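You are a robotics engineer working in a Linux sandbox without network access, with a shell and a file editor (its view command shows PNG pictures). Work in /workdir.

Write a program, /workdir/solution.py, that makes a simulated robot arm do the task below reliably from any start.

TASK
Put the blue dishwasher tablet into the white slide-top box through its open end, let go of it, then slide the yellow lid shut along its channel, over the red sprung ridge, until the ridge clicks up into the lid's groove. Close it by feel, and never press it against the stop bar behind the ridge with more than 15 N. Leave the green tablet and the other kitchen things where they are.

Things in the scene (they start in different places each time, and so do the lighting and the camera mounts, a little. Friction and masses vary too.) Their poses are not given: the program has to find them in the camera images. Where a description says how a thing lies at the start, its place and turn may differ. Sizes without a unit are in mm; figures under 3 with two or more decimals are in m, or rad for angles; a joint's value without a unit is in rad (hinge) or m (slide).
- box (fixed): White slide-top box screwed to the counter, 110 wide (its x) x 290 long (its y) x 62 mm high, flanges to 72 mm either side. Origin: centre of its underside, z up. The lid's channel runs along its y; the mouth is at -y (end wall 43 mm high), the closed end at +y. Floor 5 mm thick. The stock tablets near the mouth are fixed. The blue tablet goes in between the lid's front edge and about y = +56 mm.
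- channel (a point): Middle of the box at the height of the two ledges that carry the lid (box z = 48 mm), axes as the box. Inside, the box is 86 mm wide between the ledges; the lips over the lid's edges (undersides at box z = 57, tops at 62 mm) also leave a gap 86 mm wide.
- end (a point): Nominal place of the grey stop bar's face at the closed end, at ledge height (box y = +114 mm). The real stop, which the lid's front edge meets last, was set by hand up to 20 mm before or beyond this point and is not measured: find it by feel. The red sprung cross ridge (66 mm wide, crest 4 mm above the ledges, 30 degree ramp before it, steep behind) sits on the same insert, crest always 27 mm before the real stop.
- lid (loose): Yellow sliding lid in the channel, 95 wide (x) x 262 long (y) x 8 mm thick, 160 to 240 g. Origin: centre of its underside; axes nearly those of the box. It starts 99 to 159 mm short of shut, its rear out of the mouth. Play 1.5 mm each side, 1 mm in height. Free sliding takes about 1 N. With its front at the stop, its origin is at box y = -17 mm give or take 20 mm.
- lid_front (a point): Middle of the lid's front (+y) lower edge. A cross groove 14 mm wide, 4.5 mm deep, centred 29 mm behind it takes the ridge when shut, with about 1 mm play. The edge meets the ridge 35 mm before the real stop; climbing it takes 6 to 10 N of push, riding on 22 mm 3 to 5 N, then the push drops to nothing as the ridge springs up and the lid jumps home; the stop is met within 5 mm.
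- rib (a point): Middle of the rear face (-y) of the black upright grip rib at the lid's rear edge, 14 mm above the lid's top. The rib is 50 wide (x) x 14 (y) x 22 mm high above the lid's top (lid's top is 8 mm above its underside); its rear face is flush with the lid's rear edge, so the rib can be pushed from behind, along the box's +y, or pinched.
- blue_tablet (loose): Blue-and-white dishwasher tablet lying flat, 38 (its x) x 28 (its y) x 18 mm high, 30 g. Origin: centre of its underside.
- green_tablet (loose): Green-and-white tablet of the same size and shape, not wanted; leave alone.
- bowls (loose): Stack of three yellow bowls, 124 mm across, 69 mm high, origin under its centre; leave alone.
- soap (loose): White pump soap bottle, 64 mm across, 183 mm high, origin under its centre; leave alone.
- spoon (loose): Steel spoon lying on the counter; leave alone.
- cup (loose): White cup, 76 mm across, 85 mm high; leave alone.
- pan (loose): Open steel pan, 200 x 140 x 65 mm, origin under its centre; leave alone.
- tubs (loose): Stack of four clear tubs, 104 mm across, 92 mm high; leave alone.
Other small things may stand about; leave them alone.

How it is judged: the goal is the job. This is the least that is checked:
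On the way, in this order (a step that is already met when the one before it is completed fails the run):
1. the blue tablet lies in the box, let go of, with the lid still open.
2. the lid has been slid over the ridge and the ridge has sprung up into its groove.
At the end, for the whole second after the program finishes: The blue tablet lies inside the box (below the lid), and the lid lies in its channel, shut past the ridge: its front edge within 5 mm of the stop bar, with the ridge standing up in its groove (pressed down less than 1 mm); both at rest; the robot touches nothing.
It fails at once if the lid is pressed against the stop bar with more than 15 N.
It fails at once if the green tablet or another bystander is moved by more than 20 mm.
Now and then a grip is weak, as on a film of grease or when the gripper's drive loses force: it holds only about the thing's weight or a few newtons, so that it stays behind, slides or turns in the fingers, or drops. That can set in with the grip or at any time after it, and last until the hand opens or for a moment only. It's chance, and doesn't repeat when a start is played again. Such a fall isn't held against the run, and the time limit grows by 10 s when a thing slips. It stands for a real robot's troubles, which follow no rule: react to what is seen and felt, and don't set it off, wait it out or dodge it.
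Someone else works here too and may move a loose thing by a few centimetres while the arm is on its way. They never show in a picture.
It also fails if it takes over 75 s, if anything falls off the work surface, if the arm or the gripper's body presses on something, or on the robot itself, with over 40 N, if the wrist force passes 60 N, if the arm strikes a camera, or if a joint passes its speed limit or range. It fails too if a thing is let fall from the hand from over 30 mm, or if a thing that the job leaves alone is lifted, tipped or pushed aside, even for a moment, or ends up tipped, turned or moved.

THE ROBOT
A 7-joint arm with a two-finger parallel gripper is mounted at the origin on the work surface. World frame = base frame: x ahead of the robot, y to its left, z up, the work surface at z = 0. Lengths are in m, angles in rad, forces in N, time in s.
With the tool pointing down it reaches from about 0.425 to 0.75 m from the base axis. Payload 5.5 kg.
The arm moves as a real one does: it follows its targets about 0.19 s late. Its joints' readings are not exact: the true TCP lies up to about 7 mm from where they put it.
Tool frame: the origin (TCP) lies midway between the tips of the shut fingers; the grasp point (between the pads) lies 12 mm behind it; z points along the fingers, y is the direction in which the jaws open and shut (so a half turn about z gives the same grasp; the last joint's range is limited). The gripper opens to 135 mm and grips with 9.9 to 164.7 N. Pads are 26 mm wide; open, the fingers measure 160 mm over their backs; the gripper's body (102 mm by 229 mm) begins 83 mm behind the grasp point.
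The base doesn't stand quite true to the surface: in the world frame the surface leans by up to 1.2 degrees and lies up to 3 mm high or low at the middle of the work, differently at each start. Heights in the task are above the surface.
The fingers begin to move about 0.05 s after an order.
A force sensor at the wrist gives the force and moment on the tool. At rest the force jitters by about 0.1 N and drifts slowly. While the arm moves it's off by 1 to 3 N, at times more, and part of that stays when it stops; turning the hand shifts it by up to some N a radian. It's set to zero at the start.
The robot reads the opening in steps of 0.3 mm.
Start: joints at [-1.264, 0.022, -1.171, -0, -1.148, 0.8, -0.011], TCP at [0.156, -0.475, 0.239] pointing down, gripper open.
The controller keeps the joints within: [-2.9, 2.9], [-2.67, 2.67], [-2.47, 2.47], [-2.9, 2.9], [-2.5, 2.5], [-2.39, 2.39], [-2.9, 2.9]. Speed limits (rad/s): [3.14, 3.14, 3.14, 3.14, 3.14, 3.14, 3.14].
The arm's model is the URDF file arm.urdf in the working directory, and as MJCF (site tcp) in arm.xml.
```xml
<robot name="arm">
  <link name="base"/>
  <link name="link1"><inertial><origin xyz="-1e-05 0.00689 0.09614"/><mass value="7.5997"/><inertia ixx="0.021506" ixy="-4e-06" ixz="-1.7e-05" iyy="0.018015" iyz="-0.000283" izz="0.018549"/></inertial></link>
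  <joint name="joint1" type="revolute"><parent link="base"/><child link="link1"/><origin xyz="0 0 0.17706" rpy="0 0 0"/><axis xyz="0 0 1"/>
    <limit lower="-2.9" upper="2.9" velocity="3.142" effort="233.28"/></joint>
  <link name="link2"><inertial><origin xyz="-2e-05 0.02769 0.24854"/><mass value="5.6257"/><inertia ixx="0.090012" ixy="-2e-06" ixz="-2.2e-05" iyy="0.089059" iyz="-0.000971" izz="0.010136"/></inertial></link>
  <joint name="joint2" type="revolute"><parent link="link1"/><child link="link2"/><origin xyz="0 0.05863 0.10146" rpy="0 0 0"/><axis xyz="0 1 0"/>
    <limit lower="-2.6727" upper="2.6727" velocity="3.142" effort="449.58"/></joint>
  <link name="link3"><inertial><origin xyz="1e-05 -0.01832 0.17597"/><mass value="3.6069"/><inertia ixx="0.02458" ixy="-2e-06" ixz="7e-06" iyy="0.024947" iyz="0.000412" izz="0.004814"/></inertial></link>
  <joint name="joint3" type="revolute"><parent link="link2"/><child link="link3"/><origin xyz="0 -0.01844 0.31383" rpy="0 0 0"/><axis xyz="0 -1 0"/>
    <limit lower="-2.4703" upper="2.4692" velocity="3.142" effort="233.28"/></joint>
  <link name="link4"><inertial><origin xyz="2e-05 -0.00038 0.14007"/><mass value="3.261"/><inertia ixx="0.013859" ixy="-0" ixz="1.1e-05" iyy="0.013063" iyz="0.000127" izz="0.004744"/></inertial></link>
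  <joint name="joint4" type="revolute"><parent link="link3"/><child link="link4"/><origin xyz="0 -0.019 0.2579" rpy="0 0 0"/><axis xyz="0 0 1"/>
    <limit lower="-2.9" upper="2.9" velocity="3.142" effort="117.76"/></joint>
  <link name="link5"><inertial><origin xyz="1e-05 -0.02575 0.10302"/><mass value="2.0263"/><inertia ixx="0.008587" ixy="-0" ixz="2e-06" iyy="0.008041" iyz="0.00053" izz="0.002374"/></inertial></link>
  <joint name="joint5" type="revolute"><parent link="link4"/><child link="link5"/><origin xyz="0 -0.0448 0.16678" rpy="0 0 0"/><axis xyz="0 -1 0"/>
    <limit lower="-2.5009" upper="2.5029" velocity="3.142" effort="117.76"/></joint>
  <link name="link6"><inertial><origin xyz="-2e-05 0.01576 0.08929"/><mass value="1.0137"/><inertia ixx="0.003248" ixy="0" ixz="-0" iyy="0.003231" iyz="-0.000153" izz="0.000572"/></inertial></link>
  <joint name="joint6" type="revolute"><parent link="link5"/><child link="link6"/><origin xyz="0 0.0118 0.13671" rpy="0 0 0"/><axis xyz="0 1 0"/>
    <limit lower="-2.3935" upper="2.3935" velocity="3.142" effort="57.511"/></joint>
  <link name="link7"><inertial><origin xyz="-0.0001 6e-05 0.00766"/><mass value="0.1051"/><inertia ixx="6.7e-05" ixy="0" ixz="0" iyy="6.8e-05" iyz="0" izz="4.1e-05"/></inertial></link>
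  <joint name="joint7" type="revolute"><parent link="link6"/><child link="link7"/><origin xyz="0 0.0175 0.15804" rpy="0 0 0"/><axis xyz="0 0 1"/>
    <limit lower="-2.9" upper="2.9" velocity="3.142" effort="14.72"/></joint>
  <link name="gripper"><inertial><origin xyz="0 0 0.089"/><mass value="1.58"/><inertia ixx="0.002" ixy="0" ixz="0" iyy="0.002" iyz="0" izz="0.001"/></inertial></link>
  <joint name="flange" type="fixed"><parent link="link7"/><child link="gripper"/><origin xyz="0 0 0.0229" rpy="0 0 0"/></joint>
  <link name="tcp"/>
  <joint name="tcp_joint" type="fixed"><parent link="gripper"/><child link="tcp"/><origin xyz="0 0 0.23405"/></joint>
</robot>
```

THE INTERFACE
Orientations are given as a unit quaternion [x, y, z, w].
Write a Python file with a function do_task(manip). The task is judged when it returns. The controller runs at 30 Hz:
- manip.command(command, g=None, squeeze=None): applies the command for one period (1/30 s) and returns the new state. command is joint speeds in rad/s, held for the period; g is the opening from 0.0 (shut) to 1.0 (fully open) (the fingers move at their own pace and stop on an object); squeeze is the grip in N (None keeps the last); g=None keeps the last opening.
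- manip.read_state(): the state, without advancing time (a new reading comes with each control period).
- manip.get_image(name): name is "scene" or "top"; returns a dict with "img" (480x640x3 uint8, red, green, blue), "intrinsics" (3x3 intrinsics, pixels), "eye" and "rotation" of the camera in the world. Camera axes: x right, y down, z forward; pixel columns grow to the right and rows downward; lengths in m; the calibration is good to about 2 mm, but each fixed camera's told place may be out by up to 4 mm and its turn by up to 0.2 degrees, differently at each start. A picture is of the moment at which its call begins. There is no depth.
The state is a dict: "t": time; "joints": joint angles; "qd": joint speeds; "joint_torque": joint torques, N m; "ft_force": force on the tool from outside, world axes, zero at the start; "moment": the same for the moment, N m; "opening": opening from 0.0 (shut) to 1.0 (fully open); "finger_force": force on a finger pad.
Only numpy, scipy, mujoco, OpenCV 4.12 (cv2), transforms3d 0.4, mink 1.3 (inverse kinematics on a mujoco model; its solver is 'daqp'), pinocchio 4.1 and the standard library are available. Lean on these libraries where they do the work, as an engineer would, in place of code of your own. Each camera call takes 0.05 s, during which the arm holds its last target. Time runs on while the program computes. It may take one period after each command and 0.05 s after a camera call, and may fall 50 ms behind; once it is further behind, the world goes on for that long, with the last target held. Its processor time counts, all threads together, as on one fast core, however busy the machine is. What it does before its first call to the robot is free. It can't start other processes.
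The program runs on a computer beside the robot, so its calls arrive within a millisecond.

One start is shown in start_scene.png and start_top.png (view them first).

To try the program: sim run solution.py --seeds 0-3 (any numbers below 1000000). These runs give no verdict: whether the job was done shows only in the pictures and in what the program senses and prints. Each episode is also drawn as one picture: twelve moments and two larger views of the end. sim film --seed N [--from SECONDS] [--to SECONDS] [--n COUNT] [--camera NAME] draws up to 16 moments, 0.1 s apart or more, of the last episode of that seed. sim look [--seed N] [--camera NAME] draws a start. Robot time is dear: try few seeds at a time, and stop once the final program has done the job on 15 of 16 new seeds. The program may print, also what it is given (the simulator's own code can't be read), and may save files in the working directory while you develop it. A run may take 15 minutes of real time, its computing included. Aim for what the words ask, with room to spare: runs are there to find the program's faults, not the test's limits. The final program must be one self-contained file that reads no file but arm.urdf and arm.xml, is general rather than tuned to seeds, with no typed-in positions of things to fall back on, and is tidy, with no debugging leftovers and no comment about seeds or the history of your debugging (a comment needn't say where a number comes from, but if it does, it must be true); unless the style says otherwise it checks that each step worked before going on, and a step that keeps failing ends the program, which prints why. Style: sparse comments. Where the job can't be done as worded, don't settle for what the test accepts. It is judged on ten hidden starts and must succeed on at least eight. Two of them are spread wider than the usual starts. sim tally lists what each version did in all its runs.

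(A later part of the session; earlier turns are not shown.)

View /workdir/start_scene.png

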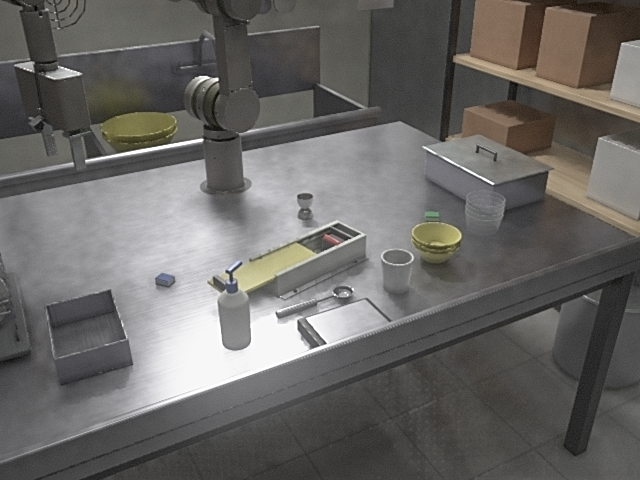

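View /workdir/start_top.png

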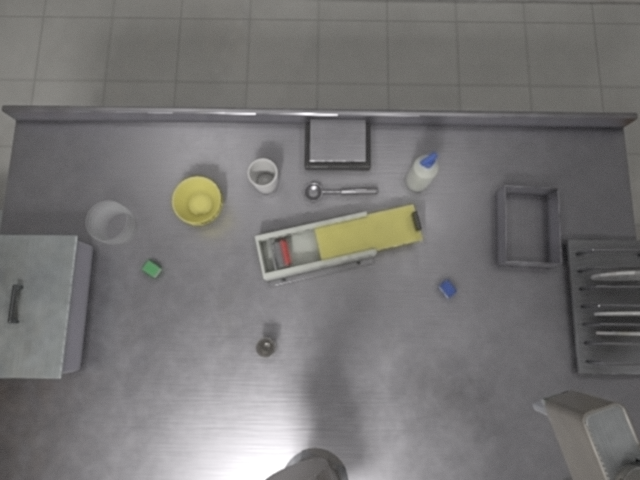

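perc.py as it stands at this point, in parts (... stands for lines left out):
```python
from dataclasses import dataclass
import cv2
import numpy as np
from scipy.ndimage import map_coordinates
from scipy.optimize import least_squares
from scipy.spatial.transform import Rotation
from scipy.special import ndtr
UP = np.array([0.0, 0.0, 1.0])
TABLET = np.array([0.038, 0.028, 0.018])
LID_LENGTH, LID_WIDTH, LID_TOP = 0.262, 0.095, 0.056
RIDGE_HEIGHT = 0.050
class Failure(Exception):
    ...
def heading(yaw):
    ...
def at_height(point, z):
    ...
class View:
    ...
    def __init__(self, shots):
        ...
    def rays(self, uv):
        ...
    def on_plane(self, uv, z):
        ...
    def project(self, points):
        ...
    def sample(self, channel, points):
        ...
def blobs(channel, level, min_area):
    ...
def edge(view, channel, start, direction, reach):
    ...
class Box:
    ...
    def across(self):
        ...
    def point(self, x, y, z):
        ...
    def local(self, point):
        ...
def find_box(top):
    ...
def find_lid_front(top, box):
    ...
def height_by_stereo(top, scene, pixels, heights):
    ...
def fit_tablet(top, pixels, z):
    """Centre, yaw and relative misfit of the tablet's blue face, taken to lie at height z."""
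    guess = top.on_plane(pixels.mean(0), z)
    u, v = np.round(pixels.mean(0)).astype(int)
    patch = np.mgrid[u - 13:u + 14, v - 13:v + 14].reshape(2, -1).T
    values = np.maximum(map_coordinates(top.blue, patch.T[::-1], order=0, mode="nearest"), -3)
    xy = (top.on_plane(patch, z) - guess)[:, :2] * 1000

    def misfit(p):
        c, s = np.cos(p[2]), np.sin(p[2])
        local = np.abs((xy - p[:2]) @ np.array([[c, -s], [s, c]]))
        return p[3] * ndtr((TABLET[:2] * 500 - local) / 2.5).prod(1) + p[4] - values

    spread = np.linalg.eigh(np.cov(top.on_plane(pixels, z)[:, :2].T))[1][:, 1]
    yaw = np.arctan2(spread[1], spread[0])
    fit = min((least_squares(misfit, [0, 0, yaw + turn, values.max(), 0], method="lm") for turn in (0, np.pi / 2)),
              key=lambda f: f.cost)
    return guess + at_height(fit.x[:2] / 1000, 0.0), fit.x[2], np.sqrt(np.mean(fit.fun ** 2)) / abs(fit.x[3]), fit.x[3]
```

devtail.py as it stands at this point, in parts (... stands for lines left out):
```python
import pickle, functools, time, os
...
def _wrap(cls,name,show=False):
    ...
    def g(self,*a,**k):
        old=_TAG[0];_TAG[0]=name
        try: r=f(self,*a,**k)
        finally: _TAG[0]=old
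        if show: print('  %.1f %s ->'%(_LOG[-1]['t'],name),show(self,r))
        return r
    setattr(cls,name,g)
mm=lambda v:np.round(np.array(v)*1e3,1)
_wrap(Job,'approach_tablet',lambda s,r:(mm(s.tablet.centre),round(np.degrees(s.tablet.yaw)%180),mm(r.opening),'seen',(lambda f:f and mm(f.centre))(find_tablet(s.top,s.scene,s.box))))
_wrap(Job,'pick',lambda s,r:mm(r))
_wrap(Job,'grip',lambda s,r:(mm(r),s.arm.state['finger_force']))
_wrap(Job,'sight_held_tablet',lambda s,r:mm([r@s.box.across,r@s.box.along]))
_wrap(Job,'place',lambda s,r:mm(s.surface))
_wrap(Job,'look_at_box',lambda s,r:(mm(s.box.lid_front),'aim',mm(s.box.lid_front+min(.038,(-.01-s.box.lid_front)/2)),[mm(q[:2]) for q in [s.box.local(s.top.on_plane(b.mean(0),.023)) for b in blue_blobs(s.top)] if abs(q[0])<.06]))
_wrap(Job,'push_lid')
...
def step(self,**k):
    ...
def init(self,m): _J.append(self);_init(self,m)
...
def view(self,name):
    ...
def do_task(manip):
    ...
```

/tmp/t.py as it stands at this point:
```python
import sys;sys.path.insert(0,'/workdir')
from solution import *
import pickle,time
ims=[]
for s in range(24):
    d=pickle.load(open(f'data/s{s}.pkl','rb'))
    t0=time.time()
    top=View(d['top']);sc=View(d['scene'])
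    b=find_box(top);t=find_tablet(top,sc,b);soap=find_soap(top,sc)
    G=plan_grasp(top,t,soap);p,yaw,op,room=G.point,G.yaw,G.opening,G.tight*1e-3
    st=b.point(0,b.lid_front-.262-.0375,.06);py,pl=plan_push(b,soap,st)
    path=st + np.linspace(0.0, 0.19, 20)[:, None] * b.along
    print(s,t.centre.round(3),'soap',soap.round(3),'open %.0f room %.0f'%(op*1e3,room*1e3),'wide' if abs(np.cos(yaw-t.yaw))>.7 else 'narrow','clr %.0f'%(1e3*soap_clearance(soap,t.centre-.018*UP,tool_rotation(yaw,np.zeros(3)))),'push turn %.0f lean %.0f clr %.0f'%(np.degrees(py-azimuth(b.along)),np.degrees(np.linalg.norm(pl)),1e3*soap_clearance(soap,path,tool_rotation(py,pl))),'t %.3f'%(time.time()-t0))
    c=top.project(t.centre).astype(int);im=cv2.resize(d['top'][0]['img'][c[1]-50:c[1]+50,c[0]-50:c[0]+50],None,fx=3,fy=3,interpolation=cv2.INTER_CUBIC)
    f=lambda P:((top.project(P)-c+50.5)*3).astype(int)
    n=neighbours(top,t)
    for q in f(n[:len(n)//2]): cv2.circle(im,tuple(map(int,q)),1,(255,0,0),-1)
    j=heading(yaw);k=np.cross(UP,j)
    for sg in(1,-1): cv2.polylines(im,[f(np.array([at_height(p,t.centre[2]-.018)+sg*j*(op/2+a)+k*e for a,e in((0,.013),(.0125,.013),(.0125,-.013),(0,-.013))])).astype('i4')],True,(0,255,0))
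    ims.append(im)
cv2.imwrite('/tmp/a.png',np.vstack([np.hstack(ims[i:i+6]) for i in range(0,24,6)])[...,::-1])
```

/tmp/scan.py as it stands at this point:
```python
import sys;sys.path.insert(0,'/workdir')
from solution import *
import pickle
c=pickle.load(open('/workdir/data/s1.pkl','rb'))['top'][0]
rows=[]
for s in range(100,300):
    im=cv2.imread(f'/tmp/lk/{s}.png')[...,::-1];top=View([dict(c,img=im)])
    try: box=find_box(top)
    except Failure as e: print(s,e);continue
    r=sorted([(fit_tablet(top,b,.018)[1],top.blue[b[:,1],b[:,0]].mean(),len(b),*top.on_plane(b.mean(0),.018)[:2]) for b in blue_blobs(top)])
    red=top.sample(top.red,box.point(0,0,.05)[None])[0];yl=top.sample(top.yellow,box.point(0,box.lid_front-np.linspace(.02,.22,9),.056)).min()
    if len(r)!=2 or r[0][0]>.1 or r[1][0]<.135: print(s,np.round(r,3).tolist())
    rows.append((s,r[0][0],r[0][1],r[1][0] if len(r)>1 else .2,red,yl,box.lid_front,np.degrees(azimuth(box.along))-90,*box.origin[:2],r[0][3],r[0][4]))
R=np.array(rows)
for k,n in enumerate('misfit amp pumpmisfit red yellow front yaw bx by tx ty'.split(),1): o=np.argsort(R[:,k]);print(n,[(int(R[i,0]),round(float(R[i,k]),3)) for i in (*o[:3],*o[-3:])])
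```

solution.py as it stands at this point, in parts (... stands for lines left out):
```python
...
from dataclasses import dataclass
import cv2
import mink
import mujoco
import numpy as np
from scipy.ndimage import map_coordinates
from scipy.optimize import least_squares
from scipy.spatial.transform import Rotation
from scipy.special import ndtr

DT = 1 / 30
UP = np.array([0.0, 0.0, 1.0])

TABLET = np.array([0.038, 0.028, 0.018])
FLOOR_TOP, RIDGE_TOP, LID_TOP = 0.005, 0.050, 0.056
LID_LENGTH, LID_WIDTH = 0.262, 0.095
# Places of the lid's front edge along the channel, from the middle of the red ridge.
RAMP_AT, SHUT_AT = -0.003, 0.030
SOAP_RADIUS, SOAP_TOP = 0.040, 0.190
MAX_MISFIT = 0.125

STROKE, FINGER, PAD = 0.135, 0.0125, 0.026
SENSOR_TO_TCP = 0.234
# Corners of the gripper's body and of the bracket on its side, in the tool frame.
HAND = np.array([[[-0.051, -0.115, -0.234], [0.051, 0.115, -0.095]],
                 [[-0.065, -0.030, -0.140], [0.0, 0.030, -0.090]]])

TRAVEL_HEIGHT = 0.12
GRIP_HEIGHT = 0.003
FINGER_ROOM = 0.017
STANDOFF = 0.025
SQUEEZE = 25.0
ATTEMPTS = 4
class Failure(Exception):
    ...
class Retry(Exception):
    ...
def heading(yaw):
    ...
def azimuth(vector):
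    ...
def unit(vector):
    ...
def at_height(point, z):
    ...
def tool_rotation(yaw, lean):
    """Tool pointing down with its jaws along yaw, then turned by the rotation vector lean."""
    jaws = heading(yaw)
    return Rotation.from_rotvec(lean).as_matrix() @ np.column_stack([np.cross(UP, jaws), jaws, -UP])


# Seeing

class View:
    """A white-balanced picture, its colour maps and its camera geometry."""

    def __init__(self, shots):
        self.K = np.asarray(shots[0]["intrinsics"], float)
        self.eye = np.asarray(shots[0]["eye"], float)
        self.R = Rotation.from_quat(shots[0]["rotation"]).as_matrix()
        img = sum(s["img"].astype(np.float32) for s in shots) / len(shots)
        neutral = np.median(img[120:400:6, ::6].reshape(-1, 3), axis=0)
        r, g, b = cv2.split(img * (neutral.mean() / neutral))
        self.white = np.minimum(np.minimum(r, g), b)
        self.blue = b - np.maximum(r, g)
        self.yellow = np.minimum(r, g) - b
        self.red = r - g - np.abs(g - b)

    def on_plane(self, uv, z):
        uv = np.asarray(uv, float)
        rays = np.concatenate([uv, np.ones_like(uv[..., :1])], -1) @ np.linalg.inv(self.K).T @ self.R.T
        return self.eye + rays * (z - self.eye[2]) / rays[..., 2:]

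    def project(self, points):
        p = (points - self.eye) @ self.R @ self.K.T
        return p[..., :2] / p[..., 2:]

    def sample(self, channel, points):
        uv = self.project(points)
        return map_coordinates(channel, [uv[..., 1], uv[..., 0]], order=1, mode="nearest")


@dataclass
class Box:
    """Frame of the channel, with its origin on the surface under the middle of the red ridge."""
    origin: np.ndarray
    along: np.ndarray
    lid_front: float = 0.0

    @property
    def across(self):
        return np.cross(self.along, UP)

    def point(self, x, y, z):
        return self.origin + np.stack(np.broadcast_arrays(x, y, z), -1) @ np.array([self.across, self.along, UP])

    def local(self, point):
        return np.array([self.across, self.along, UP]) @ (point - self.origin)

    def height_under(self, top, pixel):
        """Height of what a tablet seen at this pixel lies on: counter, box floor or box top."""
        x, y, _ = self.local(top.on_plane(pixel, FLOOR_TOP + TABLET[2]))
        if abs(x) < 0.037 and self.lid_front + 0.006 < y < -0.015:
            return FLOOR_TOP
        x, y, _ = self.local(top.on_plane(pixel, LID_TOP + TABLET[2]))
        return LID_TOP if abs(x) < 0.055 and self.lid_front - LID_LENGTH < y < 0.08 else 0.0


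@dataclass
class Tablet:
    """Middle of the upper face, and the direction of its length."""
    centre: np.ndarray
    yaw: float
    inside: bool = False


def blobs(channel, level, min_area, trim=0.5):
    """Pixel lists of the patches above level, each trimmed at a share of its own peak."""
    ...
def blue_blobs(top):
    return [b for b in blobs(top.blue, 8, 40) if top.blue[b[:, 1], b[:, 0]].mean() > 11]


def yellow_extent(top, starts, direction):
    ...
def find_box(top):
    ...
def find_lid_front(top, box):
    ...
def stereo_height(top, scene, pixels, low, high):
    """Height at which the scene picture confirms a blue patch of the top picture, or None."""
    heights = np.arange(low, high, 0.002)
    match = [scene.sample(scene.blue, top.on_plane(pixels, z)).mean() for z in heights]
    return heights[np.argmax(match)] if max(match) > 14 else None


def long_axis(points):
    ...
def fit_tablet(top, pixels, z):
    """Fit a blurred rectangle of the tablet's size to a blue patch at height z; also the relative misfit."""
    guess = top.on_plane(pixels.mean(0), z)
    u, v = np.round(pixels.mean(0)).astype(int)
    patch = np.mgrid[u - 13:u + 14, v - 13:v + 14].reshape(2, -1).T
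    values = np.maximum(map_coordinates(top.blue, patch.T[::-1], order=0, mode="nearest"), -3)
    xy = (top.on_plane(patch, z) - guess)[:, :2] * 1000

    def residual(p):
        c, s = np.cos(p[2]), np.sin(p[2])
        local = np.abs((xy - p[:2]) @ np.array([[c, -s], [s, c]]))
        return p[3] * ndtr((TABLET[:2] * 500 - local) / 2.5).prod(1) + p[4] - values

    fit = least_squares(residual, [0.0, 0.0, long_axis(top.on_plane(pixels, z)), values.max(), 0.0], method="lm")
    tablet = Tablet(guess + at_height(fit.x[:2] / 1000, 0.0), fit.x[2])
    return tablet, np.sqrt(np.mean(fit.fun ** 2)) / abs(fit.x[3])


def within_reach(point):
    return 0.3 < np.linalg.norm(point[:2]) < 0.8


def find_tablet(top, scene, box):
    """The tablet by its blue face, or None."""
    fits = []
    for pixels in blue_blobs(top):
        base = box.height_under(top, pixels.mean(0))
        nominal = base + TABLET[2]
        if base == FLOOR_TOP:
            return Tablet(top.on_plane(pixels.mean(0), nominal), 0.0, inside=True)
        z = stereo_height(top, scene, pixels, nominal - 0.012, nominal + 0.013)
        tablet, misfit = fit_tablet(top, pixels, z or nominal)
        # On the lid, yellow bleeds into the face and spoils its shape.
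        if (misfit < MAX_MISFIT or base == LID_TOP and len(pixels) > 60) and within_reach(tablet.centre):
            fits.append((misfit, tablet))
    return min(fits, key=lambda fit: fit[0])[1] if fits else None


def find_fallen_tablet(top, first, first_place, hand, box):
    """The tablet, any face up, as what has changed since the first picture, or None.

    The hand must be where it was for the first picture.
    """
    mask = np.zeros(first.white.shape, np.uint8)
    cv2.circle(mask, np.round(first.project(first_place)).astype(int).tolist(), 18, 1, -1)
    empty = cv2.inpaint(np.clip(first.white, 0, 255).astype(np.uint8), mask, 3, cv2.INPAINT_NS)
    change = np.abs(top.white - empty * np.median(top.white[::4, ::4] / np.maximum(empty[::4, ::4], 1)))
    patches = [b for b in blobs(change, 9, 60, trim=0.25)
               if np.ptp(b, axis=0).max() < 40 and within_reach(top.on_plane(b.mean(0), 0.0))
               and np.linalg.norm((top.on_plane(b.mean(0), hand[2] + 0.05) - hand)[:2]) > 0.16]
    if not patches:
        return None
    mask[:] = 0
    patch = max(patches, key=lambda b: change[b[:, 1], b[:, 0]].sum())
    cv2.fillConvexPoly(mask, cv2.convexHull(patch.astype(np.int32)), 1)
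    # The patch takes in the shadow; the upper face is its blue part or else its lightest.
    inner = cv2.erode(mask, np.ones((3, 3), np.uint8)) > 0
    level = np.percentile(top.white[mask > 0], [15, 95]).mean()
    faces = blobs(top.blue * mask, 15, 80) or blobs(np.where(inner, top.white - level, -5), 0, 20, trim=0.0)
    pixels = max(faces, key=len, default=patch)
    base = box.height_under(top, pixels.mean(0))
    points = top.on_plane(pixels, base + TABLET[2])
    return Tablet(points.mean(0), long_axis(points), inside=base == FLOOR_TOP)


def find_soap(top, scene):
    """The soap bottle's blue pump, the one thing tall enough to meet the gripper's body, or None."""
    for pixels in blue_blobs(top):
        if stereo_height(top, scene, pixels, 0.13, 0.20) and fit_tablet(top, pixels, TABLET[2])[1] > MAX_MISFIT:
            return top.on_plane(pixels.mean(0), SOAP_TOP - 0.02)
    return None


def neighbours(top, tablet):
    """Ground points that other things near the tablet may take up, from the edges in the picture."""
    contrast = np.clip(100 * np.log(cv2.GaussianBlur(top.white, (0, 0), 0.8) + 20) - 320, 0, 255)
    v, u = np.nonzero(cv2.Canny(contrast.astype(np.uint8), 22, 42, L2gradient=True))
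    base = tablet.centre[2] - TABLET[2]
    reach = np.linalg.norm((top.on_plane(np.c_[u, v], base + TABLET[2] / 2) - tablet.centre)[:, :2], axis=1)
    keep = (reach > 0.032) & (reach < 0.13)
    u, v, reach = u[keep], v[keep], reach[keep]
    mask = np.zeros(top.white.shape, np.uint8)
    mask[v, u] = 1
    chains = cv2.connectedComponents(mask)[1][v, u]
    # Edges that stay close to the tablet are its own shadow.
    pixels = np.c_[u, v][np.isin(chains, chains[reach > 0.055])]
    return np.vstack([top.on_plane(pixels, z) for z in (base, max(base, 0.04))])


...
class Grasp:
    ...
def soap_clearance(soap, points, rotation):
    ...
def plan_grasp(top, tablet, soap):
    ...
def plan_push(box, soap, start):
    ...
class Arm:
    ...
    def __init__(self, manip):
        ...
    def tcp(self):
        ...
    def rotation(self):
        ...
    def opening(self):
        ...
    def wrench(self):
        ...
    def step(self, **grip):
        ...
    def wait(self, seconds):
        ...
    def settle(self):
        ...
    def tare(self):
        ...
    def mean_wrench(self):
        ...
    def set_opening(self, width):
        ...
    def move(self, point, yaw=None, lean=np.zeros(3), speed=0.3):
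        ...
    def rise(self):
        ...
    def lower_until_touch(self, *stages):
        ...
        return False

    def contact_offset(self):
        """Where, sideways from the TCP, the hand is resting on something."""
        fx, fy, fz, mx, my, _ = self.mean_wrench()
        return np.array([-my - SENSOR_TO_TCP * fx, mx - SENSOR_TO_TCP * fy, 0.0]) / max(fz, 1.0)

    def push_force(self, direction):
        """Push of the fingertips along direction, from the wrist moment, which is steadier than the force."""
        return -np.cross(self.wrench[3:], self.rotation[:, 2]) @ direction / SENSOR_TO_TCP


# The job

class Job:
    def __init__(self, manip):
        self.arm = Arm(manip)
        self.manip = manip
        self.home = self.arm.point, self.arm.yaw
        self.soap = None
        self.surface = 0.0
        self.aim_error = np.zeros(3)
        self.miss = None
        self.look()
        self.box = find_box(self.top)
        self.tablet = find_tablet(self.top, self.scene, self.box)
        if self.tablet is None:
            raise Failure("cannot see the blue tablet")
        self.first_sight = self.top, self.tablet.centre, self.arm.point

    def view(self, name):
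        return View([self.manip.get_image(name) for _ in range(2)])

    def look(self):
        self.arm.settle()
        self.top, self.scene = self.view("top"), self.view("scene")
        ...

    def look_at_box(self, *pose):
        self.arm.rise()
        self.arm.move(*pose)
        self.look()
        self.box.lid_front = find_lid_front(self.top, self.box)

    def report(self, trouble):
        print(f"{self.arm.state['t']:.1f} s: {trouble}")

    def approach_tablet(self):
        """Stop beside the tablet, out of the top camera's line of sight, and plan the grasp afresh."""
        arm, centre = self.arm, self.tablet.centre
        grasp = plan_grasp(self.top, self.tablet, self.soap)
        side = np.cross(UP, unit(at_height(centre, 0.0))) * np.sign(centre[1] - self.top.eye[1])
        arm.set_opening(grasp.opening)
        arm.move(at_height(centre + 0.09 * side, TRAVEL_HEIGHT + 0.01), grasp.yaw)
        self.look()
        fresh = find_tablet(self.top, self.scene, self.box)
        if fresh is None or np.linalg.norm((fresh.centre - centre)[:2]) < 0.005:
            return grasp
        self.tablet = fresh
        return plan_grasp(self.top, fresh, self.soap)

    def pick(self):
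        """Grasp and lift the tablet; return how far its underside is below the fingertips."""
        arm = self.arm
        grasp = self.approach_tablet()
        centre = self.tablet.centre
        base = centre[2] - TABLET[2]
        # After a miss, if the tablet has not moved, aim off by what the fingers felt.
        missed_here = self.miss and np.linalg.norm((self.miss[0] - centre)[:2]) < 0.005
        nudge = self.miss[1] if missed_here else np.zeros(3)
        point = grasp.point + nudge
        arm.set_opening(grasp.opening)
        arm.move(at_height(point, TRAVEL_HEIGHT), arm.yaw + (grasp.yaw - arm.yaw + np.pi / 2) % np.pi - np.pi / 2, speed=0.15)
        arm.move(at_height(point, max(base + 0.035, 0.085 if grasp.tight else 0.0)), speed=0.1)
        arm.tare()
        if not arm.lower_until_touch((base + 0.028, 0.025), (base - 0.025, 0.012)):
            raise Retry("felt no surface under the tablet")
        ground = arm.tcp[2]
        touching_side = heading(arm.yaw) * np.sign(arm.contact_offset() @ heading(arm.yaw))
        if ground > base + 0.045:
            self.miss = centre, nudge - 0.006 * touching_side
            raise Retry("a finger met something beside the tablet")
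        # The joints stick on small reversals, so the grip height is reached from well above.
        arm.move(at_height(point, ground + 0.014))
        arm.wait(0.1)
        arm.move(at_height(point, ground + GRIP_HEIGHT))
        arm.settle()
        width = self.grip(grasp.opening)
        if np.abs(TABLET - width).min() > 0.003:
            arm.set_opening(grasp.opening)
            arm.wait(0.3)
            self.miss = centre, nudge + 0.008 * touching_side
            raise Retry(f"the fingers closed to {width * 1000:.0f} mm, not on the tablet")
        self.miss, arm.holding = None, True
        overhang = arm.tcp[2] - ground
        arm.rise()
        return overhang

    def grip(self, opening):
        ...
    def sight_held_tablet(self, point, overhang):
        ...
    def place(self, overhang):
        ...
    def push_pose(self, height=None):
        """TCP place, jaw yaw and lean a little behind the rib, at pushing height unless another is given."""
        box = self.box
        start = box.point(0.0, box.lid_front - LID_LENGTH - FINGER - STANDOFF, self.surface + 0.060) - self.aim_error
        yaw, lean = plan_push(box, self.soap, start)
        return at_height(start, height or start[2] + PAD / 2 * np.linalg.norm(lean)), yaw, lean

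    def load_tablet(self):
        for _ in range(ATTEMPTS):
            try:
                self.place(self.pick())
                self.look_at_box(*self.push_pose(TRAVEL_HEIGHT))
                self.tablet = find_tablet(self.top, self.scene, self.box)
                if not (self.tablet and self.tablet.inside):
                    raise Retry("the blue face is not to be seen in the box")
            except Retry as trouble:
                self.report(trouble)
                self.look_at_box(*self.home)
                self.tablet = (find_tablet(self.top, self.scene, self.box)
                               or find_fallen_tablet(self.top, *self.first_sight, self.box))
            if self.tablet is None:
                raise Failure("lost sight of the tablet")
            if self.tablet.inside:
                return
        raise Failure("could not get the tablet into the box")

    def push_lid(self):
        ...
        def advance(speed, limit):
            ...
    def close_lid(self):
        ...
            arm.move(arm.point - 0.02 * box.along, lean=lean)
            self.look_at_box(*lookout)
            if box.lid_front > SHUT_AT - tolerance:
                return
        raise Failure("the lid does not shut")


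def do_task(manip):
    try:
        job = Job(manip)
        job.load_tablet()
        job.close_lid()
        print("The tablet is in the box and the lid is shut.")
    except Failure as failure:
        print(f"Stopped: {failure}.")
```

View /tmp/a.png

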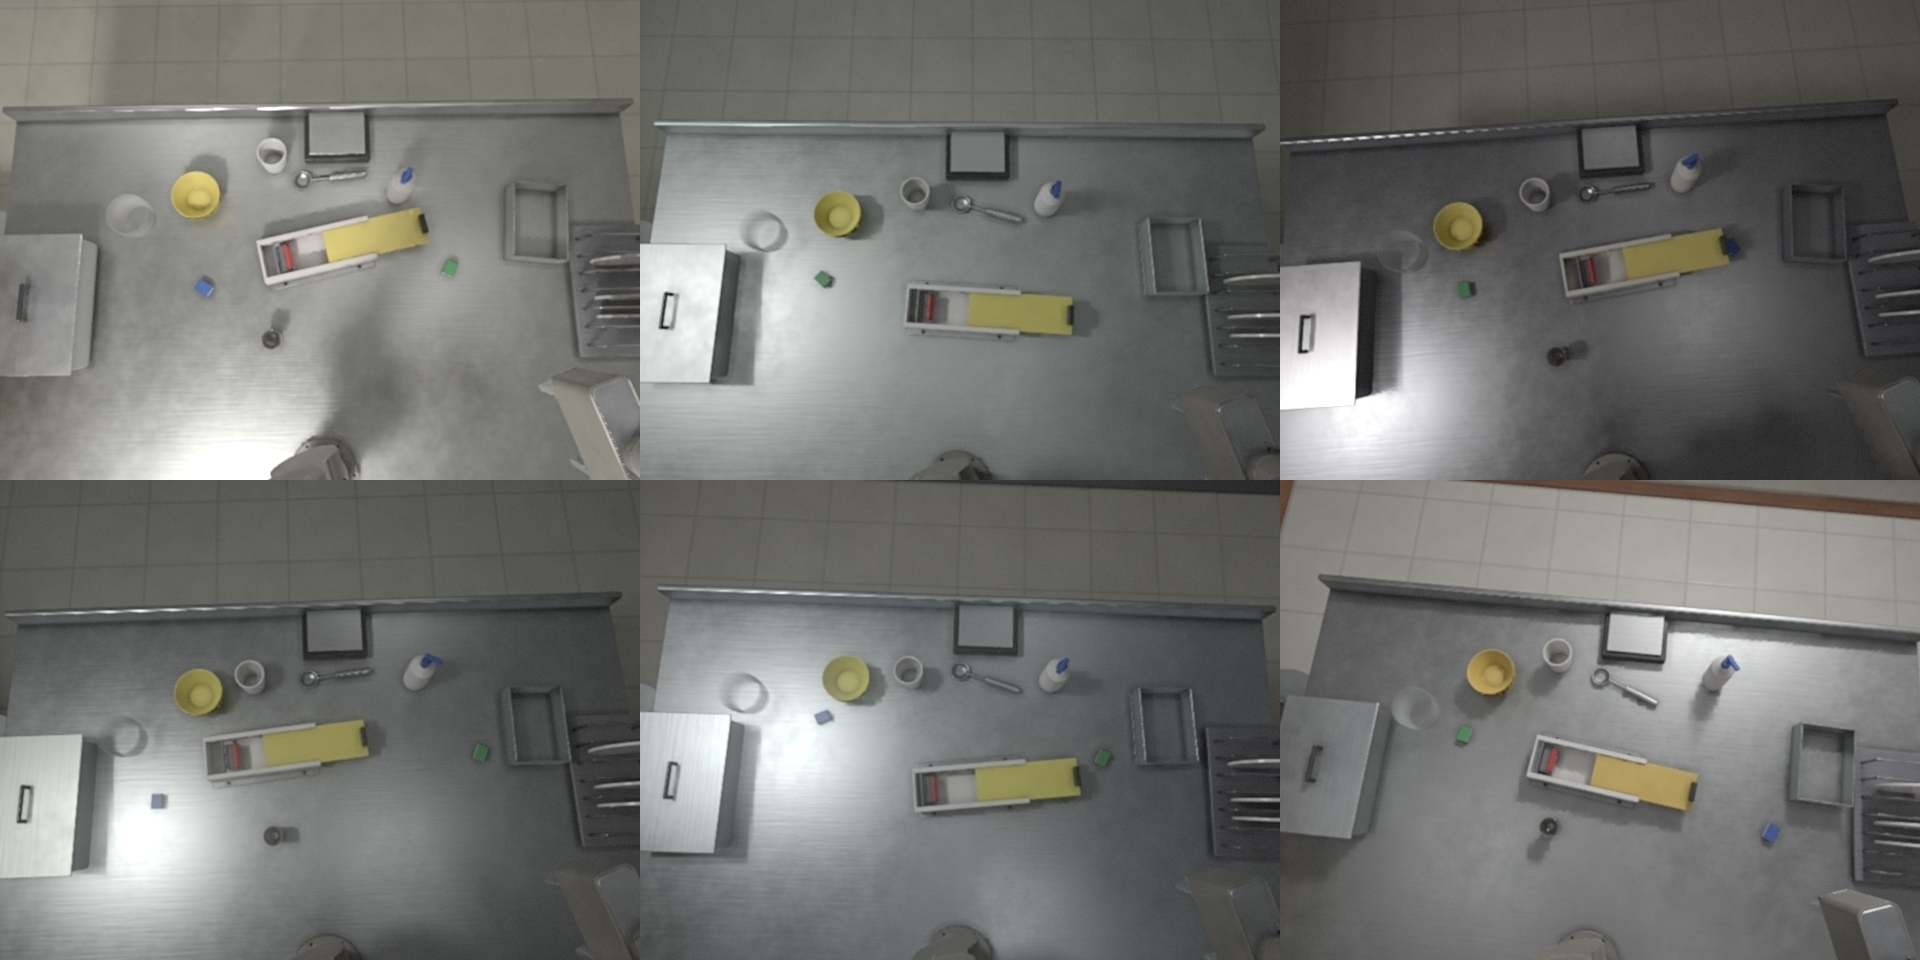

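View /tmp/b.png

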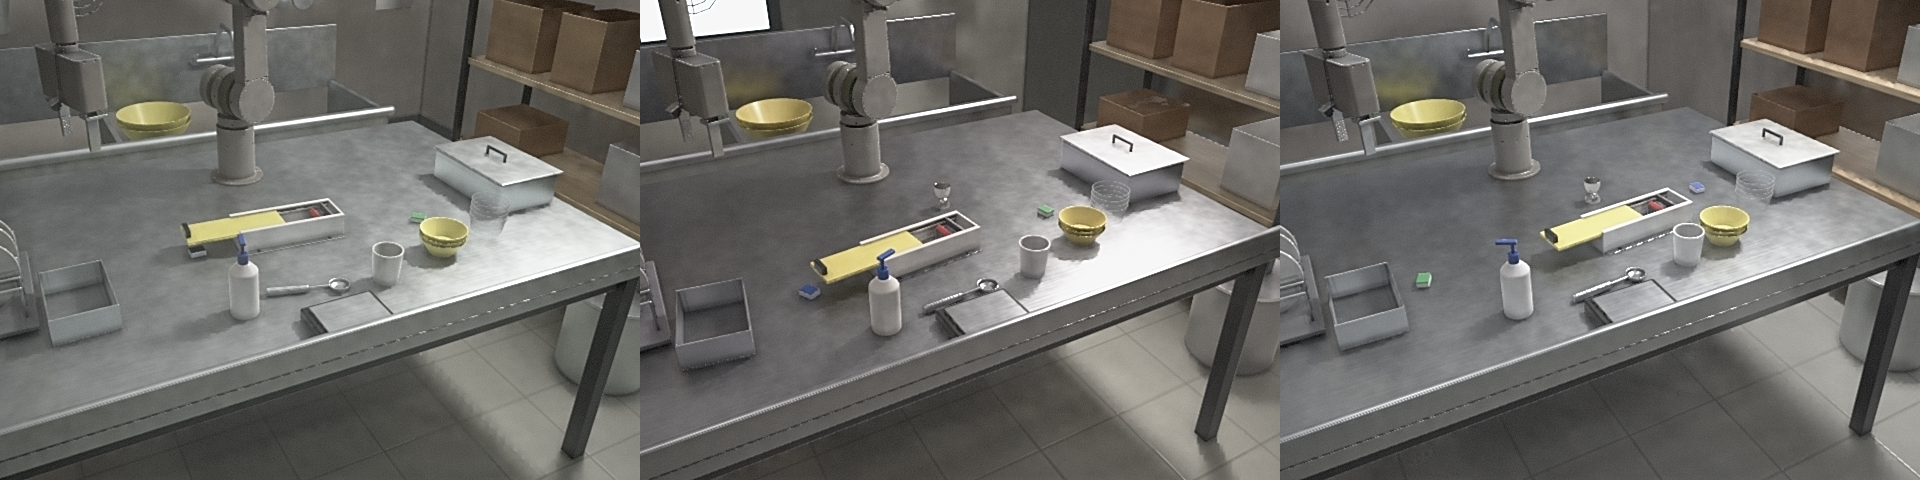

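```bash
cd /workdir; cat > /tmp/scan2.py <<'E'
import sys;sys.path.insert(0,'/workdir')
from solution import *
import pickle
c=pickle.load(open('/workdir/data/s1.pkl','rb'))['top'][0]
np.set_printoptions(linewidth=200,suppress=True)
top=View([dict(c,img=cv2.imread('/tmp/lk/221.png')[...,::-1])]);print(top.blue[312:331:2,146:170].round().astype(int));print(cv2.imread('/tmp/lk/221.png')[321,146:170:2,::-1].T)
out=[]
for s in range(100,300):
    im=cv2.imread(f'/tmp/lk/{s}.png')[...,::-1];top=View([dict(c,img=im)]);box=find_box(top)
    f=im.astype('f4');m=np.median(f[120:400:6,::6].reshape(-1,3),axis=0);f*=m.mean()/m;green=f[...,1]-np.maximum(f[...,0],f[...,2])
    for n,ch in(('b',top.blue),('g',green)):
        for b in blobs(ch,13,50):
            p=top.on_plane(b.mean(0),.018)
            if len(b)>260 or p[0]>.69: continue
            x,y,_=box.local(p);rear=box.lid_front-.262
            d=np.hypot(max(abs(x)-.0475,0),max(rear-y,0)) if y<-.1 else None
            if d is not None and d<.07: out.append((round(d*1e3),s,n,'lid',round(x*1e3),round((y-rear)*1e3)))
            d=np.hypot(max(abs(x)-.055,0),max(y-.06,0))
            if y>-.1 and d<.06: out.append((round(d*1e3),s,n,'end',round(x*1e3),round(y*1e3)))
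for o in sorted(out): print(o)
E
python /tmp/scan2.py
```

```text
[[ 8  8  8  9  9  9 10 10 11 12 11 11 12 12 11 11 10  9  8  8  8  8  7  8]
 [ 8  8  8  9 11 12 11 13 15 16 16 16 16 16 14 12 10 10  8  7  7  6  7  8]
 [ 8  8  9 10 11 13 14 17 19 21 21 21 21 20 19 15 13 10  7  7  6  6  6  8]
 [ 7  8  9 10 12 14 16 19 21 23 23 23 24 22 21 17 13 10  8  7  6  6  7  8]
 [ 8  8  9 11 13 15 17 19 22 23 24 24 23 22 20 17 13 10  9  6  6  7  7  7]
 [ 8  8  9 11 13 15 17 19 21 23 23 23 23 21 19 17 12  9  8  6  6  7  7  8]
 [ 8  9 10 11 13 15 17 20 22 22 22 22 22 20 19 16 12  8  8  6  7  7  8  8]
 [ 8  8  9 11 13 13 15 17 19 19 20 19 19 18 16 13 10  7  6  6  7  7  8  8]
 [ 8  8  9 10 10 11 12 13 14 14 14 14 14 14 12 10  9  8  7  7  7  8  8  8]
 [ 7  8  8  8  8 10 10 10 11 10 11 11 11 11 10  9  9  9  8  8  8  8  8  8]]
[[235 232 214 143 133 134 137 132 119 134 160 210]
 [239 236 219 149 140 141 143 138 124 138 164 214]
 [238 236 223 159 156 159 160 152 132 140 164 212]]
(25, 122, 'g', 'lid', 50, -24)
(27, 100, 'g', 'end', -47, 87)
(33, 202, 'b', 'lid', 1, -33)
(35, 114, 'g', 'lid', -70, -27)
(39, 296, 'g', 'lid', -19, -39)
(43, 134, 'g', 'lid', -80, -29)
(45, 121, 'g', 'lid', -93, 9)
(45, 168, 'b', 'lid', -63, -42)
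(47, 129, 'b', 'lid', 23, -47)
(49, 261, 'b', 'lid', 38, -49)
(50, 108, 'g', 'lid', -71, -44)
(50, 247, 'b', 'lid', -97, 33)
(53, 206, 'b', 'lid', 74, -47)
(54, 113, 'b', 'end', -82, 106)
(54, 280, 'g', 'end', -1, 114)
(57, 102, 'g', 'lid', 77, -49)
(57, 148, 'g', 'end', -70, 115)
(59, 190, 'g', 'lid', 29, -59)
(64, 123, 'b', 'lid', -13, -64)
(64, 144, 'b', 'lid', 30, -64)
(69, 142, 'g', 'lid', -49, -69)
(69, 204, 'b', 'lid', -36, -69)
```

```bash
cd /workdir; python - <<'E'
s=open('solution.py').read()
def rep(a,b,n=1):
    global s
    assert s.count(a)==n,(a,s.count(a)); s=s.replace(a,b)
def between(a,b,new):
    global s
    i=s.index(a);j=s.index(b,i); s=s[:i]+new+s[j:]
rep("LID_LENGTH, LID_WIDTH = 0.262, 0.095","LID_LENGTH, LID_WIDTH, RIB_DEPTH = 0.262, 0.095, 0.014")
rep('''        self.blue = b - np.maximum(r, g)
''','''        blue = b - np.maximum(r, g)
        tint = cv2.medianBlur(np.clip(blue, 0, 255).astype(np.uint8), 41)
        self.blue = blue - tint
''')
rep('''else 0.0


@dataclass
class Tablet:''','''else 0.0

    def lid_shelters(self, tablet):
        """Whether the tablet lies too near the overhanging lid for the fingers to get down around it."""
        x, y, _ = self.local(tablet.centre)
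        distance = np.hypot(max(abs(x) - LID_WIDTH / 2, 0), max(self.lid_front - LID_LENGTH - y, 0))
        return tablet.support == 0 and y < self.lid_front - LID_LENGTH / 2 and distance < 0.058


@dataclass
class Tablet:''')
rep('''"""Middle of the upper face, and the direction of its length."""''','''"""Middle of the upper face, direction of its length, and nominal height of what it lies on."""''')
rep("    inside: bool = False\n",'''    support: float

    @property
    def inside(self):
        return self.support == FLOOR_TOP
''')
rep('''    return [b for b in blobs(top.blue, 8, 40) if top.blue[b[:, 1], b[:, 0]].mean() > 11]''','''    return [b for b in blobs(top.blue, 6, 50) if len(b) < 400 and top.blue[b[:, 1], b[:, 0]].mean() > 9]''')
rep('''    """Height at which the scene picture confirms a blue patch of the top picture, or None."""''','''    """Height at which the scene picture best confirms a blue patch of the top picture, and how well."""''')
rep("return heights[np.argmax(match)] if max(match) > 14 else None","return heights[np.argmax(match)], max(match)")
rep('''"""Fit a blurred rectangle of the tablet's size to a blue patch at height z; also the relative misfit."""''','''"""Centre, yaw and relative misfit of a tablet-sized rectangle fitted to a blue patch at height z."""''')
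rep('''    tablet = Tablet(guess + at_height(fit.x[:2] / 1000, 0.0), fit.x[2])
    return tablet, np.sqrt''','''    return guess + at_height(fit.x[:2] / 1000, 0.0), fit.x[2], np.sqrt''')
between("def find_tablet","def find_fallen",'''def find_tablet(top, scene, box, soap, max_misfit=0.12):
    """The tablet by its blue face, or None."""
    fits = []
    for pixels in blue_blobs(top):
        if soap is not None and np.linalg.norm(top.on_plane(pixels.mean(0), soap[2]) - soap) < 0.025:
            continue
        support = box.height_under(top, pixels.mean(0))
        nominal = support + TABLET[2]
        if support == FLOOR_TOP:
            return Tablet(top.on_plane(pixels.mean(0), nominal), 0.0, support)
        z, match = stereo_height(top, scene, pixels, nominal - 0.012, nominal + 0.013)
        centre, yaw, misfit = fit_tablet(top, pixels, z if match > 14 else nominal)
        # On the lid, yellow bleeds into the face and spoils its shape.
        if (misfit < max_misfit or support == LID_TOP and len(pixels) > 60) and within_reach(centre):
            fits.append((misfit, Tablet(centre, yaw, support)))
    return min(fits, key=lambda fit: fit[0])[1] if fits else None


''')
rep('''    patches = [b for b in blobs(change, 9, 60, trim=0.25)
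               if np.ptp(b, axis=0).max() < 40 and within_reach(top.on_plane(b.mean(0), 0.0))
               and np.linalg.norm((top.on_plane(b.mean(0), hand[2] + 0.05) - hand)[:2]) > 0.16]
''','''    rib = box.point(0.0, box.lid_front - LID_LENGTH + RIB_DEPTH / 2, LID_TOP + 0.01)

    def plausible(pixels):
        middle = pixels.mean(0)
        return (np.ptp(pixels, axis=0).max() < 33 and within_reach(top.on_plane(middle, 0.0))
                and np.linalg.norm(top.on_plane(middle, rib[2]) - rib) > 0.018
                and np.linalg.norm((top.on_plane(middle, hand[2] + 0.05) - hand)[:2]) > 0.16)

    patches = list(filter(plausible, blobs(change, 9, 60, trim=0.25)))
''')
rep('''    base = box.height_under(top, pixels.mean(0))
    points = top.on_plane(pixels, base + TABLET[2])
    return Tablet(points.mean(0), long_axis(points), inside=base == FLOOR_TOP)''','''    support = box.height_under(top, pixels.mean(0))
    points = top.on_plane(pixels, support + TABLET[2])
    return Tablet(points.mean(0), long_axis(points), support)''')
between('''    for pixels in blue_blobs(top):
        if stereo_height(top, scene, pixels, 0.13''',"def neighbours",'''    matches = [(stereo_height(top, scene, b, 0.13, 0.20)[1], b) for b in blue_blobs(top)
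               if fit_tablet(top, b, TABLET[2])[2] > 0.1]
    match, pixels = max(matches, key=lambda m: m[0], default=(0.0, None))
    return top.on_plane(pixels.mean(0), SOAP_TOP - 0.02) if match > 7 else None


''')
rep("MAX_MISFIT = 0.125\n","")
rep('''    def push_force(self, direction):
        """Push of the fingertips along direction, from the wrist moment, which is steadier than the force."""
        return -np.cross(self.wrench[3:], self.rotation[:, 2]) @ direction / SENSOR_TO_TCP
''','''    def advance(self, direction, speed, limit):
        """Push on for one period; return the push, taken from the wrist moment, which is steadier than the force."""
        self.point = self.point + direction * speed * DT
        self.step()
        push = -np.cross(self.wrench[3:], self.rotation[:, 2]) @ direction / SENSOR_TO_TCP
        if max(push, -self.wrench[:3] @ direction - 1.5) > limit:
            self.back_off(direction)
            raise Retry(f"the lid resists with over {limit:.0f} N")
        return push

    def slide(self, direction, distance):
        end = self.point @ direction + distance
        while self.point @ direction < end:
            self.advance(direction, 0.04, 8)
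        self.wait(0.3)
        self.back_off(direction)

    def back_off(self, direction):
        self.point = self.point - 0.004 * direction
        self.move(self.point - 0.014 * direction, lean=self.lean)
''')
between("class Job:","    def view",'''class Job:
    def __init__(self, manip):
        self.arm = Arm(manip)
        self.manip = manip
        self.home = self.arm.point, self.arm.yaw
        self.soap = None
        self.surface = 0.0
        self.aim_error = np.zeros(3)
        self.miss = None
        self.look()
        self.box = find_box(self.top)
        self.open_at = min(self.box.lid_front, -0.085)
        self.tablet = self.blue_face(max_misfit=0.22)
        self.first_view, self.first_tablet = self.top, self.tablet

''')
rep('''    def report(self''','''    def blue_face(self, **options):
        return find_tablet(self.top, self.scene, self.box, self.soap, **options)

    def survey(self):
        """Find the tablet again from the start pose."""
        self.look_at_box(*self.home)
        if self.first_tablet is None:
            self.tablet = self.first_tablet = self.blue_face(max_misfit=0.22)
        else:
            self.tablet = self.blue_face() or find_fallen_tablet(
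                self.top, self.first_view, self.first_tablet.centre, self.home[0], self.box)

    def lid_in_the_way(self):
        return self.box.lid_front < -0.04 and (self.tablet is None or self.box.lid_shelters(self.tablet))

    def report(self''')
rep('''        fresh = find_tablet(self.top, self.scene, self.box)
''','''        fresh = self.blue_face()
''')
rep('''        self.tablet = fresh
''','''        self.tablet = fresh
        if self.lid_in_the_way():
            raise Retry("the tablet has been moved up to the lid")
''')
between("    def load_tablet","def do_task",'''    def lower_beside_rib(self, point, yaw, lean):
        arm = self.arm
        arm.move(at_height(point, TRAVEL_HEIGHT), yaw, lean)
        arm.move(at_height(point, 0.095), yaw, lean, speed=0.06)
        arm.tare()
        if arm.lower_until_touch((point[2], 0.025)):
            arm.rise()
            raise Failure("something is in the way beside the lid's rib")
        arm.tare()

    def slide_lid_in(self):
        """Slide the lid to just short of the ridge, to free a tablet under its overhang."""
        self.report("sliding the lid in to get at the tablet")
        self.arm.set_opening(0.0)
        self.lower_beside_rib(*self.push_pose())
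        self.arm.slide(self.box.along, STANDOFF + RAMP_AT - 0.010 - self.box.lid_front)
        self.survey()

    def draw_lid_back(self, resting_height):
        """Open the lid again by its rib, tablet in hand; resting_height is the TCP's with the tablet on the counter."""
        arm, box = self.arm, self.box
        rib_front = RIB_DEPTH - LID_LENGTH
        yaw, lean = plan_push(box, self.soap, box.point(0.0, self.open_at + rib_front, LID_TOP))
        reach = arm.opening / 2 + FINGER if abs(heading(yaw) @ box.along) > 0.7 else TABLET[0] / 2
        height = resting_height + LID_TOP + 0.008 + TABLET[0] / 2 * np.linalg.norm(lean)
        self.lower_beside_rib(box.point(0.0, box.lid_front + rib_front + reach + STANDOFF, height), yaw, lean)
        arm.slide(-box.along, STANDOFF + box.lid_front - self.open_at)
        self.look_at_box(at_height(arm.point - 0.06 * box.along, TRAVEL_HEIGHT), yaw, lean)
        if box.lid_front > NARROWEST_AT:
            raise Failure("the lid does not open far enough")

    def load_tablet(self):
        for _ in range(ATTEMPTS):
            try:
                if self.lid_in_the_way():
                    self.slide_lid_in()
                if self.tablet is None:
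                    raise Failure("cannot see the blue tablet")
                ground, overhang = self.pick()
                if self.box.lid_front > NARROWEST_AT:
                    self.draw_lid_back(ground + overhang - self.tablet.support)
                self.place(overhang)
                self.look_at_box(*self.push_pose(TRAVEL_HEIGHT))
                self.tablet = self.blue_face()
                if not (self.tablet and self.tablet.inside):
                    raise Retry("the blue face is not to be seen in the box")
            except Retry as trouble:
                self.report(trouble)
                if self.arm.holding:
                    raise Failure("the lid sticks, with the tablet still in the hand") from trouble
                self.survey()
            if self.tablet and self.tablet.inside:
                return
        raise Failure("could not get the tablet into the box")

    def push_lid(self):
        """Push until the ridge has clicked and the stop is just felt."""
        arm, along = self.arm, self.box.along
        front = max(self.box.lid_front, RAMP_AT)
        ridge = arm.point @ along + STANDOFF + front - self.box.lid_front
        approach = 0.008 if front < 0.01 else 0.003
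        while arm.advance(along, 0.03 if arm.point @ along < ridge - 0.014 else approach, 13) < 2.5:
            if arm.point @ along > ridge + 0.02:
                raise Retry("did not feel the ridge")

        # From here the lid's place is known by feel.
        shut = arm.tcp @ along + SHUT_AT - front
        while arm.tcp @ along < shut - 0.012:
            arm.advance(along, 0.008, 13)
        # A slipping joint makes the push dip too; only after the click does it stay low as the hand moves on.
        click = arm.tcp @ along
        while arm.tcp @ along < click + 0.0015:
            if arm.advance(along, 0.0025, 9) > 1.5:
                click = max(click, arm.tcp @ along)
            if click > shut + 0.005:
                raise Retry("did not feel the click")
        while arm.advance(along, 0.002, 9) < 2.5:
            if arm.tcp @ along > click + 0.008:
                raise Retry("did not feel the stop")

    def close_lid(self):
        lookout = self.push_pose(TRAVEL_HEIGHT)
        self.arm.set_opening(0.0)
        for _ in range(ATTEMPTS):
            self.lower_beside_rib(*self.push_pose())
            try:
                self.push_lid()
                trouble = None
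            except Retry as error:
                trouble = error
            self.arm.back_off(self.box.along)
            self.look_at_box(*lookout)
            if self.box.lid_front > SHUT_AT - (0.002 if trouble else 0.003):
                return
            self.report(trouble or "the lid looks short of the stop")
        raise Failure("the lid does not shut")


''')
rep('''            self.back_off(direction)
            raise Retry''','''            self.point = self.point - 0.004 * direction
            raise Retry''')
rep("RAMP_AT, SHUT_AT = -0.003, 0.030","NARROWEST_AT, RAMP_AT, SHUT_AT = -0.064, -0.003, 0.030")
rep('''"""Grasp and lift the tablet; return how far its underside is below the fingertips."""''','''"""Grasp and lift the tablet; return the height felt under it and how far it reaches below the fingertips."""''')
rep("        return overhang\n","        return ground, overhang\n")
open('solution.py','w').write(s)
d=open('devtail.py').read()
d=d.replace("find_tablet(s.top,s.scene,s.box)","s.blue_face()")
open('devtail.py','w').write(d)
E
sed -i 's/t=find_tablet(top,sc,b);soap=find_soap(top,sc)/soap=find_soap(top,sc);t=find_tablet(top,sc,b,soap)/' /tmp/t.py; python /tmp/t.py | cut -c1-140; sed -i 's/fit_tablet(top,b,.018)\[1\]/fit_tablet(top,b,.018)[2]/' /tmp/scan.py; python /tmp/scan.py | head -12
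python - <<'E'
from solution import *
import pickle
for f,ts in(('/tmp/side.pkl',(14.7,30.2,54.2)),('/tmp/onlid.pkl',(14.3,))):
    D=pickle.load(open(f,'rb'))
    T=[(t,s) for t,n,tag,s in D['im'] if n=='top'];S=[(t,s) for t,n,tag,s in D['im'] if n=='scene']
    first=View(T[0][1]);box=find_box(first);soap=find_soap(first,View(S[0][1]));tb=find_tablet(first,View(S[0][1]),box,soap)
    for tt in ts:
        v=View(min(T,key=lambda x:abs(x[0]-tt))[1]);sc=View(min(S,key=lambda x:abs(x[0]-tt))[1])
        print(tt,find_tablet(v,sc,box,soap),'|',find_fallen_tablet(v,first,tb.centre,np.array([.156,-.475,.239]),box))
E
```

```text
0 [ 0.539 -0.238  0.028] soap [ 0.715 -0.207  0.17 ] open 62 room 0 narrow clr 68 push turn 0 lean 0 clr 87 t 0.063
1 [ 0.426 -0.491  0.018] soap [ 0.693 -0.237  0.17 ] open 62 room 0 narrow clr 260 push turn 90 lean 0 clr 31 t 0.059
2 [0.447 0.369 0.026] soap [ 0.723 -0.229  0.17 ] open 62 room 0 narrow clr 494 push turn 0 lean 0 clr 70 t 0.058
3 [ 0.565 -0.329  0.012] soap [ 0.769 -0.273  0.17 ] open 60 room 1 narrow clr 46 push turn 0 lean 0 clr 66 t 0.056
4 [0.516 0.393 0.026] soap [ 0.743 -0.195  0.17 ] open 62 room 0 narrow clr 525 push turn 0 lean 0 clr 99 t 0.055
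5 [0.423 0.425 0.026] soap [ 0.753 -0.21   0.17 ] open 62 room 0 narrow clr 599 push turn 0 lean 0 clr 213 t 0.060
6 [ 0.483 -0.307  0.018] soap [ 0.759 -0.228  0.17 ] open 62 room 0 narrow clr 127 push turn 0 lean 0 clr 186 t 0.048
7 [0.5   0.276 0.024] soap [ 0.76 -0.25  0.17] open 62 room 0 narrow clr 461 push turn 0 lean 0 clr 234 t 0.054
8 [ 0.474 -0.341  0.014] soap [ 0.728 -0.251  0.17 ] open 62 room 0 narrow clr 114 push turn 0 lean 0 clr 41 t 0.045
9 [ 0.382 -0.462  0.026] soap [ 0.766 -0.215  0.17 ] open 62 room 0 narrow clr 302 push turn 0 lean 12 clr 28 t 0.049
10 [ 0.403 -0.432  0.016] soap [ 0.743 -0.27   0.17 ] open 62 room 0 narrow clr 222 push turn 0 lean 0 clr 110 t 0.049
11 [ 0.431 -0.271  0.016] soap [ 0.765 -0.226  0.17 ] open 62 room 0 narrow clr 173 push turn 0 lean 0 clr 260 t 0.046
12 [ 0.421 -0.37   0.012] soap [ 0.755 -0.215  0.17 ] open 62 room 0 narrow clr 206 push turn 0 lean 0 clr 214 t 0.057
13 [0.521 0.363 0.018] soap [ 0.748 -0.229  0.17 ] open 62 room 0 narrow clr 469 push turn 0 lean 0 clr 63 t 0.049
14 [ 0.525 -0.443  0.026] soap [ 0.773 -0.222  0.17 ] open 57 room 1 narrow clr 176 push turn 90 lean 0 clr 22 t 0.047
15 [0.433 0.308 0.018] soap [ 0.721 -0.218  0.17 ] open 59 room 1 narrow clr 439 push turn 0 lean 0 clr 175 t 0.070
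16 [0.43  0.397 0.018] soap [ 0.726 -0.261  0.17 ] open 62 room 0 narrow clr 564 push turn 0 lean 0 clr 60 t 0.059
17 [ 0.458 -0.362  0.006] soap [ 0.71  -0.241  0.17 ] open 62 room 0 narrow clr 117 push turn 0 lean 0 clr 32 t 0.049
18 [ 0.557 -0.269  0.014] soap [ 0.723 -0.25   0.17 ] open 62 room 0 narrow clr 55 push turn 0 lean 0 clr 131 t 0.051
19 [0.454 0.336 0.024] soap [ 0.696 -0.23   0.17 ] open 62 room 0 narrow clr 476 push turn 0 lean 0 clr 57 t 0.052
20 [0.609 0.357 0.018] soap [ 0.775 -0.203  0.17 ] open 62 room 0 narrow clr 475 push turn 0 lean 0 clr 199 t 0.050
21 [0.446 0.341 0.022] soap [ 0.731 -0.192  0.17 ] open 62 room 0 narrow clr 450 push turn 0 lean 0 clr 76 t 0.052
22 [ 0.443 -0.478  0.018] soap [ 0.765 -0.224  0.17 ] open 57 room 1 narrow clr 275 push turn 0 lean 0 clr 93 t 0.076
23 [ 0.426 -0.479  0.03 ] soap [ 0.74  -0.266  0.17 ] open 57 room 1 narrow clr 219 push turn 0 lean 0 clr 97 t 0.059
103 [[0.084, 55.843, 167.0, 0.492, 0.324], [0.163, 39.242, 136.0, 0.778, -0.233], [0.562, 9.992, 85.0, 0.996, 0.126]]
130 [[0.143, 30.358, 131.0, 0.738, -0.257]]
182 [[0.081, 39.927, 151.0, 0.575, 0.288], [0.134, 30.432, 146.0, 0.755, -0.259]]
202 [[0.121, 20.062, 127.0, 0.575, -0.341], [0.146, 27.643, 147.0, 0.821, -0.248]]
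221 [[0.111, 12.499, 134.0, 0.411, 0.445], [0.245, 24.459, 192.0, 0.762, -0.299]]
270 [[0.086, 43.122, 175.0, 0.43, 0.329], [0.154, 40.107, 150.0, 0.792, -0.271], [0.318, 9.047, 128.0, 0.128, -0.697]]
misfit [(181, 0.075), (267, 0.076), (292, 0.076), (221, 0.111), (202, 0.121), (130, 0.143)]
amp [(221, 12.499), (151, 15.224), (106, 18.588), (103, 55.843), (294, 56.783), (180, 60.729)]
pumpmisfit [(182, 0.134), (269, 0.14), (295, 0.14), (221, 0.245), (268, 0.253), (142, 0.262)]
red [(226, 34.471), (151, 36.803), (177, 36.921), (150, 88.063), (200, 88.534), (136, 88.836)]
yellow [(206, 37.785), (273, 38.457), (142, 40.026), (168, 72.981), (200, 73.139), (190, 75.796)]
front [(109, -0.126), (135, -0.125), (270, -0.125), (285, -0.074), (286, -0.072), (287, -0.071)]
14.7 Tablet(centre=array([0.50301677, 0.34344639, 0.018     ]), yaw=np.float64(3.1215198004471896), support=0.0) | Tablet(centre=array([0.50335391, 0.34356473, 0.018     ]), yaw=np.float64(3.0921684762082062), support=0.0)
30.2 None | Tablet(centre=array([0.47541747, 0.20160794, 0.018     ]), yaw=np.float64(-2.5345847172528115), support=0.0)
54.2 None | Tablet(centre=array([0.63950307, 0.12679632, 0.023     ]), yaw=np.float64(1.4227717546098901), support=0.005)
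14.3 Tablet(centre=array([0.57337199, 0.07323641, 0.072     ]), yaw=np.float64(0.9295816597380767), support=0.056) | Tablet(centre=array([0.57288513, 0.07325965, 0.074     ]), yaw=np.float64(0.8894993464257525), support=0.056)
```

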